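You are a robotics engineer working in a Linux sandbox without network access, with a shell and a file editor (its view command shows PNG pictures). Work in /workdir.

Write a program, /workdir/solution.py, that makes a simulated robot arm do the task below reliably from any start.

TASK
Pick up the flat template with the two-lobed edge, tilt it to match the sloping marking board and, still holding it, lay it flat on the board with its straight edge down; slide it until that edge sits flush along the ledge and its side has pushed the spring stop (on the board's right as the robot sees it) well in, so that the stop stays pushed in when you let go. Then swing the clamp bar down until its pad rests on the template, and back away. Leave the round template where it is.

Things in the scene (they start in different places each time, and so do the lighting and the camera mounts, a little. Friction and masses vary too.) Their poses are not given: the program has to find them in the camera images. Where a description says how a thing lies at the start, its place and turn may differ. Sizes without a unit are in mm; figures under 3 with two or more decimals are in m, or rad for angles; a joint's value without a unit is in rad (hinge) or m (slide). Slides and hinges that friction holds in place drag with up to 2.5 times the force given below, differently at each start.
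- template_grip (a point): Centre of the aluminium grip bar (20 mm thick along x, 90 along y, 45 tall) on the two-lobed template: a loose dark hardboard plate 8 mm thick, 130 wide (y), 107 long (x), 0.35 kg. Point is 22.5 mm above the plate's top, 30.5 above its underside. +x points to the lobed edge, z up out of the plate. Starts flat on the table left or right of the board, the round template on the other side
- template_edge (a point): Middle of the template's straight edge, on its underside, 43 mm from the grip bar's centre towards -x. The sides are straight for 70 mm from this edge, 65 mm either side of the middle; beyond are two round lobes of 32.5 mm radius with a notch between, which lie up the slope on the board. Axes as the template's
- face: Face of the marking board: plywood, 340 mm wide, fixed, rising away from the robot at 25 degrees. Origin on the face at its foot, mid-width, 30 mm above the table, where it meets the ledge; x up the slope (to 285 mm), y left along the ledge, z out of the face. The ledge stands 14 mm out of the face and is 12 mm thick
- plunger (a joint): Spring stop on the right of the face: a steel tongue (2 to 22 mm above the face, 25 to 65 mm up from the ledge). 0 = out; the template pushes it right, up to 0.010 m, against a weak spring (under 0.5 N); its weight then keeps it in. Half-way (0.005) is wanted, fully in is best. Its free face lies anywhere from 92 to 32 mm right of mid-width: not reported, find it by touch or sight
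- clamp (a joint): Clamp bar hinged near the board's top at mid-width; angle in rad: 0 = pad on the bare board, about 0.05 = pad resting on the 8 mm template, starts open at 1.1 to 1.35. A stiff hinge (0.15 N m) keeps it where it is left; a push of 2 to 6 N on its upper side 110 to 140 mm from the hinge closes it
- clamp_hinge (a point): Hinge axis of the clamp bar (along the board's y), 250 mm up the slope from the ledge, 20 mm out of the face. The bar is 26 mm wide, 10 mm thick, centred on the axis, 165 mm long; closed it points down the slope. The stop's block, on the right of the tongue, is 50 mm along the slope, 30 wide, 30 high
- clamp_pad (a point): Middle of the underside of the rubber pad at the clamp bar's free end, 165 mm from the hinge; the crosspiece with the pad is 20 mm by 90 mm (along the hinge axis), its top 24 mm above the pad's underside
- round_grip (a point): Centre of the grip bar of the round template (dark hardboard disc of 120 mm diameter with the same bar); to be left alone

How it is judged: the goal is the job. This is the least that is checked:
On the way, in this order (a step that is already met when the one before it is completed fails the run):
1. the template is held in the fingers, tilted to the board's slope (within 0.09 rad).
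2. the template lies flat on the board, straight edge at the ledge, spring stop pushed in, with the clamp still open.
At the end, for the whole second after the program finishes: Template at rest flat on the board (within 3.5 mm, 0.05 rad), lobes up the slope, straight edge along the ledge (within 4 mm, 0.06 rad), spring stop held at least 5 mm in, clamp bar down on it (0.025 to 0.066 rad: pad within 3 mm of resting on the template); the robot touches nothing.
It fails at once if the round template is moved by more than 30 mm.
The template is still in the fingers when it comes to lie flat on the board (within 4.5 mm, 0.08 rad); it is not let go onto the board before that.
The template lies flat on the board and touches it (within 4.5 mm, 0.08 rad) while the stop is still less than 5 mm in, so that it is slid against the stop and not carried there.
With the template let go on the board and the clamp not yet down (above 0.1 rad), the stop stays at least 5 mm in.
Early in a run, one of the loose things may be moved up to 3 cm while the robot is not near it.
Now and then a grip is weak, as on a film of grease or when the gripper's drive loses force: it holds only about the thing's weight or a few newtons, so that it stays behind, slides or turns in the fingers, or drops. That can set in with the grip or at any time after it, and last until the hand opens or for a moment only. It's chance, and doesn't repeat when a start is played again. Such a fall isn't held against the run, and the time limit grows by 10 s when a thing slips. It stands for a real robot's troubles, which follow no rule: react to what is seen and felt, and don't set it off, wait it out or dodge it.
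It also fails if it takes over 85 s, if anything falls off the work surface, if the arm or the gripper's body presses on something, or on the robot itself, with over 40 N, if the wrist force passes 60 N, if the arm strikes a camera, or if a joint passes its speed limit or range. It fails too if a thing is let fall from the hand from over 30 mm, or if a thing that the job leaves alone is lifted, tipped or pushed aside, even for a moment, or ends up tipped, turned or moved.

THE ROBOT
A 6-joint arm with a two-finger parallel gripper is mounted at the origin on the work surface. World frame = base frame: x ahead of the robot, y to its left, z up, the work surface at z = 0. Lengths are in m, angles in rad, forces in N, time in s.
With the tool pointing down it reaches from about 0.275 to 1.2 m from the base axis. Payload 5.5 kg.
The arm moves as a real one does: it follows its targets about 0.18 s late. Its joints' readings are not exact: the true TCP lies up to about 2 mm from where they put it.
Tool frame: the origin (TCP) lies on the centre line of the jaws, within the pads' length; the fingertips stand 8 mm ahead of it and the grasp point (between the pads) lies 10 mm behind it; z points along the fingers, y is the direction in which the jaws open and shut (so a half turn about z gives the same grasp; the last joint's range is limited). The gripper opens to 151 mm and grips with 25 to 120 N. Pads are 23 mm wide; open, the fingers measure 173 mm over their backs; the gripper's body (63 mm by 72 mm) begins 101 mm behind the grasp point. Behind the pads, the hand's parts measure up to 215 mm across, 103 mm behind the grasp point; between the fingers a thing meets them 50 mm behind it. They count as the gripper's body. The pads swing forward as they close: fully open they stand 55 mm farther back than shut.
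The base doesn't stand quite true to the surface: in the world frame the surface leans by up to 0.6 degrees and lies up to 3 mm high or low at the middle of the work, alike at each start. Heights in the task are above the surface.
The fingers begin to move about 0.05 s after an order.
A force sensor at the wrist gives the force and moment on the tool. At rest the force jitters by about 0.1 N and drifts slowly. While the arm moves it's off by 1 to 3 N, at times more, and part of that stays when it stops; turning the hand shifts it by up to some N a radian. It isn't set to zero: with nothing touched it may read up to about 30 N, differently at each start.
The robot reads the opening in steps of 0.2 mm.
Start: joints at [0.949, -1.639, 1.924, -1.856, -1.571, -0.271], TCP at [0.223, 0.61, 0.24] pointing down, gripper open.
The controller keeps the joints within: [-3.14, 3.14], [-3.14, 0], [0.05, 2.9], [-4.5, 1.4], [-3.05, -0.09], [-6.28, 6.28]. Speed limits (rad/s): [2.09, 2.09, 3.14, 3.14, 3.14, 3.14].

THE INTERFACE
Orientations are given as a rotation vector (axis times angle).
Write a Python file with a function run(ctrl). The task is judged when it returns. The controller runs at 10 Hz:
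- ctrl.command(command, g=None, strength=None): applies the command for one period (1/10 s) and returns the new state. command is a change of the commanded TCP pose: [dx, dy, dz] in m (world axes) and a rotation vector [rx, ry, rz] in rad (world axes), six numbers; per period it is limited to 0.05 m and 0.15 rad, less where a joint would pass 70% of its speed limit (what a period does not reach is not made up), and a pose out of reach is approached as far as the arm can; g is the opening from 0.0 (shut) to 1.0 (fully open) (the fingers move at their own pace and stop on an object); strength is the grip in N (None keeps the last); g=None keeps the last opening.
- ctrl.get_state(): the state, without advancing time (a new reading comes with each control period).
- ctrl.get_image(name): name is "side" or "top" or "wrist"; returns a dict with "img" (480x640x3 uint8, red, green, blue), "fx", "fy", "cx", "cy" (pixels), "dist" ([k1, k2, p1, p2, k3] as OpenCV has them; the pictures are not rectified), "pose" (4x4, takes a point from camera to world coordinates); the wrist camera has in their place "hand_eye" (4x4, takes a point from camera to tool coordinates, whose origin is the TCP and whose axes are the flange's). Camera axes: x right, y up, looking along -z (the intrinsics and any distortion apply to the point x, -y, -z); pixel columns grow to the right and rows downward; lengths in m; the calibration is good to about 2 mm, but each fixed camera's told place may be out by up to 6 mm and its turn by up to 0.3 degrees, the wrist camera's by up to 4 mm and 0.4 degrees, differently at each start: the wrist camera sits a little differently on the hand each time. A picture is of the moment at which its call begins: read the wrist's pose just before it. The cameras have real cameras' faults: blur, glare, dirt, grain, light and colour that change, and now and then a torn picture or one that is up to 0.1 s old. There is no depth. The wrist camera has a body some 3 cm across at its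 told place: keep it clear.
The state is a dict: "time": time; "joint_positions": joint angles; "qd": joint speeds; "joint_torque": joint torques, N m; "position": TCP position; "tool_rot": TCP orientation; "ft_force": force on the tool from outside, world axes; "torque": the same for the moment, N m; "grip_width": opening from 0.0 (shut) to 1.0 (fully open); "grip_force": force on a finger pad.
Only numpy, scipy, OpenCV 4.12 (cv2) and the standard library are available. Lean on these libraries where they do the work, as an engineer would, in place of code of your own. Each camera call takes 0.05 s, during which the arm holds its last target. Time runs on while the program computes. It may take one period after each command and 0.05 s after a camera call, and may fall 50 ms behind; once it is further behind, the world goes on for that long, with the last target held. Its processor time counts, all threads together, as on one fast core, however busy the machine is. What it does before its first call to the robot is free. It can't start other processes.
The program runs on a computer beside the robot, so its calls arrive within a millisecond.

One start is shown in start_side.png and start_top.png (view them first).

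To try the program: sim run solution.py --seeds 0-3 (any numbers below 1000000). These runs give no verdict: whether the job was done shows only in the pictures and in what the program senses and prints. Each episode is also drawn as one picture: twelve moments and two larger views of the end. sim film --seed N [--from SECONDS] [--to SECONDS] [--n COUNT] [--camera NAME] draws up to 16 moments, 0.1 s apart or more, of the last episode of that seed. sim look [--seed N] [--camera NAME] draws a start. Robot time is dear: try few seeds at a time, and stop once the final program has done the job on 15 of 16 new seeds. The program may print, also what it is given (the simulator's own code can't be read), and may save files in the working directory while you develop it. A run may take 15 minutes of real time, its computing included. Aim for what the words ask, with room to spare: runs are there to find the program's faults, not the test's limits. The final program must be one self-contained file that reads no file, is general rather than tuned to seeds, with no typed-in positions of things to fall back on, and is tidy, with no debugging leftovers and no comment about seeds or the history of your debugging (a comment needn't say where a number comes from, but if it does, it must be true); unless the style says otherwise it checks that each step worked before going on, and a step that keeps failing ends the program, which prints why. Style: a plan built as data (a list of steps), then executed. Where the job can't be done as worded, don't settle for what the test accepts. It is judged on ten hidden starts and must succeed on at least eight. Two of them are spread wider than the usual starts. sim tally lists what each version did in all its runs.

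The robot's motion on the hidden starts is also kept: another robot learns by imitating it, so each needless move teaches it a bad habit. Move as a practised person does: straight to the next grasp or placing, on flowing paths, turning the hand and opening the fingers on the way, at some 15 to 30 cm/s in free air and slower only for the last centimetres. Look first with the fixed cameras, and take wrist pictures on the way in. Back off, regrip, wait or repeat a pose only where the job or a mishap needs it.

```bash
cd /workdir; ls -la; sim --help; nproc; python3 -c "import cv2,scipy,numpy;print(cv2.__version__,scipy.__version__,numpy.__version__)"
```

View /workdir/start_side.png

View /workdir/start_top.png

```text
total 752
drwxr-xr-x  3 agent agent   4096 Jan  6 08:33 .
drwxr-xr-x 23 root  root    4096 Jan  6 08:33 ..
drwxr-xr-x  2 agent agent   4096 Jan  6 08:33 pics
-rw-r--r--  1 agent agent 377585 Jan  1  1970 start_side.png
-rw-r--r--  1 agent agent 376350 Jan  1  1970 start_top.png
usage: sim [-h] {run,look,film,tally} ...

positional arguments:
  {run,look,film,tally}

options:
  -h, --help            show this help message and exit
4
4.12.0 1.16.1 2.3.5
```

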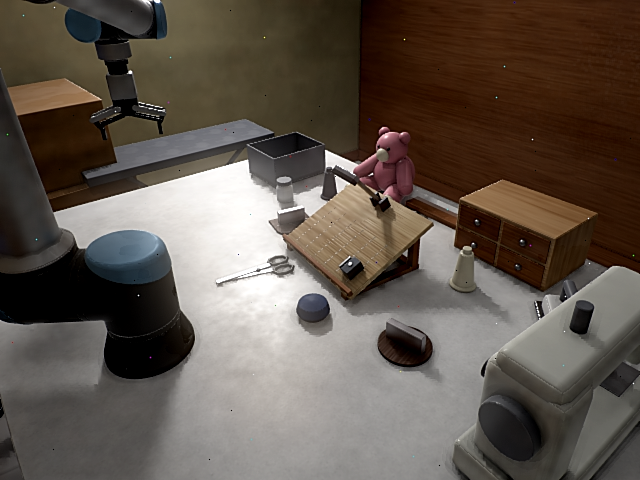

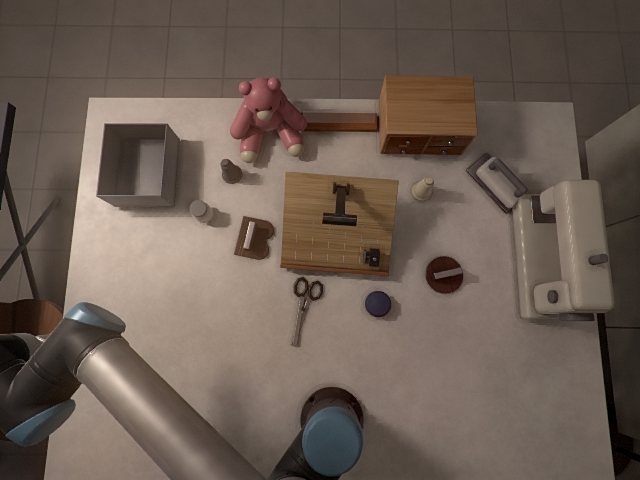

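```bash
cd /workdir; for c in run look film tally; do sim $c --help; done; ls pics; sim tally
```

```bash
cd /workdir; for s in 1 2; do sim look --seed $s; done; sim look --seed 1 --camera wrist; ls pics
```

```text
usage: sim run [-h] [--seeds SEEDS] [--film] program

positional arguments:
  program

options:
  -h, --help     show this help message and exit
  --seeds SEEDS
  --film
usage: sim look [-h] [--seed SEED] [--camera CAMERA]

options:
  -h, --help       show this help message and exit
  --seed SEED
  --camera CAMERA
usage: sim film [-h] [--seed SEED] [--from START] [--to STOP] [--n N]
                [--camera CAMERA]

options:
  -h, --help       show this help message and exit
  --seed SEED
  --from START
  --to STOP
  --n N
  --camera CAMERA
usage: sim tally [-h] [program]

positional arguments:
  program

options:
  -h, --help  show this help message and exit
no runs yet
```

```text
picture: /workdir/pics/look_1.png
picture: /workdir/pics/look_2.png
picture: /workdir/pics/look_3.png
look_1.png
look_2.png
look_3.png
```

View /workdir/pics/look_1.png

View /workdir/pics/look_2.png

View /workdir/pics/look_3.png

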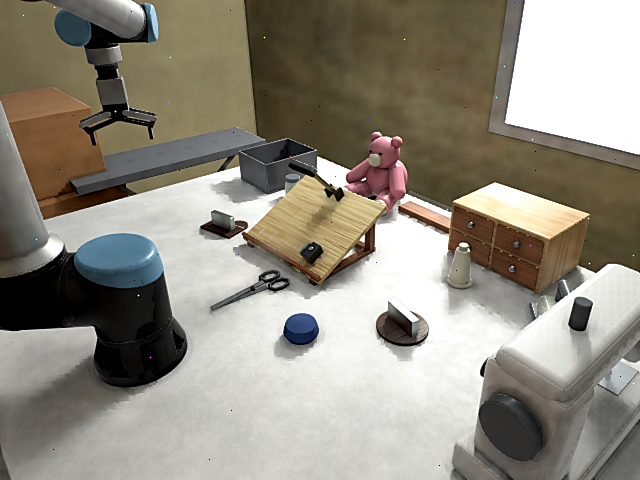

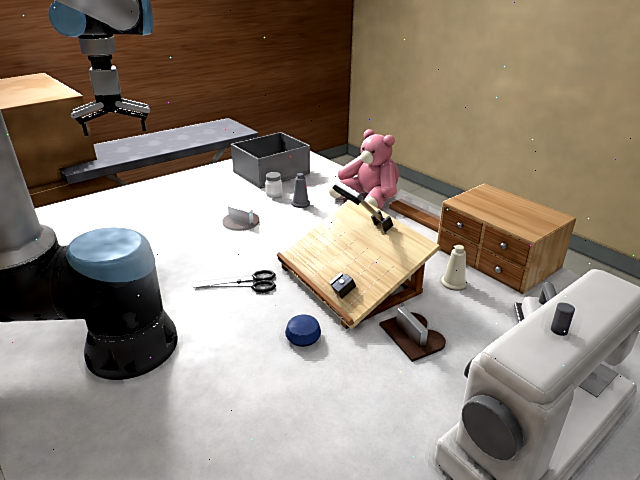

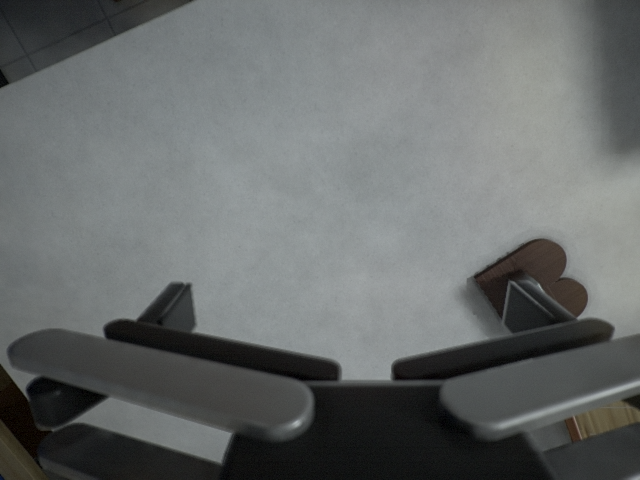

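```bash
cd /workdir; mkdir -p data dev; cat > dev/cap.py <<'E'
import pickle, os, time, numpy as np
def run(ctrl):
    d={'state':ctrl.get_state()}
    for n in ('top','side','wrist'): d[n]=ctrl.get_image(n)
    d['top2']=ctrl.get_image('top')
    k=len([f for f in os.listdir('/workdir/data') if f.startswith('cap')])
    key='%d_%d'%(time.time()*1000,os.getpid())
    pickle.dump(d,open('/workdir/data/cap_%s.pk'%key,'wb'))
    print(key)
    np.set_printoptions(precision=4,suppress=True)
    if k==0:
        print(d['state'])
        for n in ('top','side','wrist'): print(n,{a:b for a,b in d[n].items() if a!='img'})
E
time sim run dev/cap.py --seeds 0-11; ls data pics
```

```text
seed 0: ran (1.5 s)
  peaks (forces smoothed over 0.04 s; joint_speed as a share of its limit): {'wrist_N': 0.06, 'joint_speed': 0.0}
  printed:
    1799224509709_1078
seed 1: ran (1.5 s)
  peaks (forces smoothed over 0.04 s; joint_speed as a share of its limit): {'wrist_N': 0.06, 'joint_speed': 0.0}
  printed:
    1799224509193_1083
    {'time': 0.0, 'joint_positions': array([ 0.949 , -1.6387,  1.9242, -1.8563, -1.5708, -0.271 ]), 'qd': array([-0.0005,  0.0005, -0.0024,  0.0003,  0.0019,  0.0021]), 'joint_torque': array([  0.0034, -40.5589, -47.141 ,  -4.517 ,  -0.008 ,   0.0037]), 'position': array([0.2234, 0.6104, 0.24  ]), 'tool_rot': array([-2.575 , -1.7997, -0.    ]), 'ft_force': array([  2.2266, -13.898 ,  -6.3427]), 'torque': array([-0.1485,  0.0574, -0.1678]), 'grip_force': 0.0, 'grip_width': 0.9998938992042441}
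    top {'fx': 431.4, 'fy': 430.9333333333333, 'cx': 329.1466666666667, 'cy': 240.1, 'dist': array([-0.0546,  0.0641,  0.0003, -0.    , -0.0207]), 'pose': array([[-0.0198,  0.9807, -0.1944,  0.2782],
           [-0.9998, -0.0213, -0.0054,  0.0066],
           [-0.0094,  0.1942,  0.9809,  1.3872],
           [ 0.    ,  0.    ,  0.    ,  1.    ]])}
    side {'fx': 479.2, 'fy': 479.2, 'cx': 321.4, 'cy': 210.7, 'dist': array([ 0.16, -0.22,  0.  ,  0.  ,  0.  ]), 'pose': array([[ 0.7804,  0.3016, -0.5477, -0.1875],
           [-0.6246,  0.3382, -0.7039, -0.9021],
           [-0.027 ,  0.8914,  0.4523,  0.7542],
           [ 0.    ,  0.    ,  0.    ,  1.    ]])}
    wrist {'fx': 386.78, 'fy': 386.3, 'cx': 323.41, 'cy': 243.35, 'dist': array([-0.0549,  0.065 ,  0.0004,  0.0004, -0.0209]), 'hand_eye': array([[-0.0006,  0.9495,  0.3139,  0.0849],
           [ 1.    ,  0.0007, -0.    , -0.0147],
           [-0.0002,  0.3139, -0.9495, -0.2145],
           [ 0.    ,  0.    ,  0.    ,  1.    ]])}
seed 2: ran (1.5 s)
  peaks (forces smoothed over 0.04 s; joint_speed as a share of its limit): {'wrist_N': 0.06, 'joint_speed': 0.0}
  printed:
    1799224509201_1079
seed 3: ran (1.5 s)
  peaks (forces smoothed over 0.04 s; joint_speed as a share of its limit): {'wrist_N': 0.06, 'joint_speed': 0.0}
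  printed:
    1799224509975_1081
seed 4: ran (1.5 s)
  peaks (forces smoothed over 0.04 s; joint_speed as a share of its limit): {'wrist_N': 0.06, 'joint_speed': 0.0}
  printed:
    1799224513710_1936
seed 5: ran (1.5 s)
  peaks (forces smoothed over 0.04 s; joint_speed as a share of its limit): {'wrist_N': 0.06, 'joint_speed': 0.0}
  printed:
    1799224513769_1939
seed 6: ran (1.5 s)
  peaks (forces smoothed over 0.04 s; joint_speed as a share of its limit): {'wrist_N': 0.06, 'joint_speed': 0.0}
  printed:
    1799224514152_1942
seed 7: ran (1.5 s)
  peaks (forces smoothed over 0.04 s; joint_speed as a share of its limit): {'wrist_N': 0.06, 'joint_speed': 0.0}
  printed:
    1799224514465_1945
seed 8: ran (1.5 s)
  peaks (forces smoothed over 0.04 s; joint_speed as a share of its limit): {'wrist_N': 0.06, 'joint_speed': 0.0}
  printed:
    1799224518818_2744
seed 9: ran (1.5 s)
  peaks (forces smoothed over 0.04 s; joint_speed as a share of its limit): {'wrist_N': 0.06, 'joint_speed': 0.0}
  printed:
    1799224518423_2747
seed 10: ran (1.5 s)
  peaks (forces smoothed over 0.04 s; joint_speed as a share of its limit): {'wrist_N': 0.06, 'joint_speed': 0.0}
  printed:
    1799224519023_2750
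seed 11: ran (1.5 s)
  peaks (forces smoothed over 0.04 s; joint_speed as a share of its limit): {'wrist_N': 0.06, 'joint_speed': 0.0}
  printed:
    1799224519352_2753
12 run
data:
cap_1799224509193_1083.pk
cap_1799224509201_1079.pk
cap_1799224509709_1078.pk
cap_1799224509975_1081.pk
cap_1799224513710_1936.pk
cap_1799224513769_1939.pk
cap_1799224514152_1942.pk
cap_1799224514465_1945.pk
cap_1799224518423_2747.pk
cap_1799224518818_2744.pk
cap_1799224519023_2750.pk
cap_1799224519352_2753.pk

pics:
look_1.png
look_2.png
look_3.png

real	0m14.390s
user	0m0.028s
sys	0m0.004s
```

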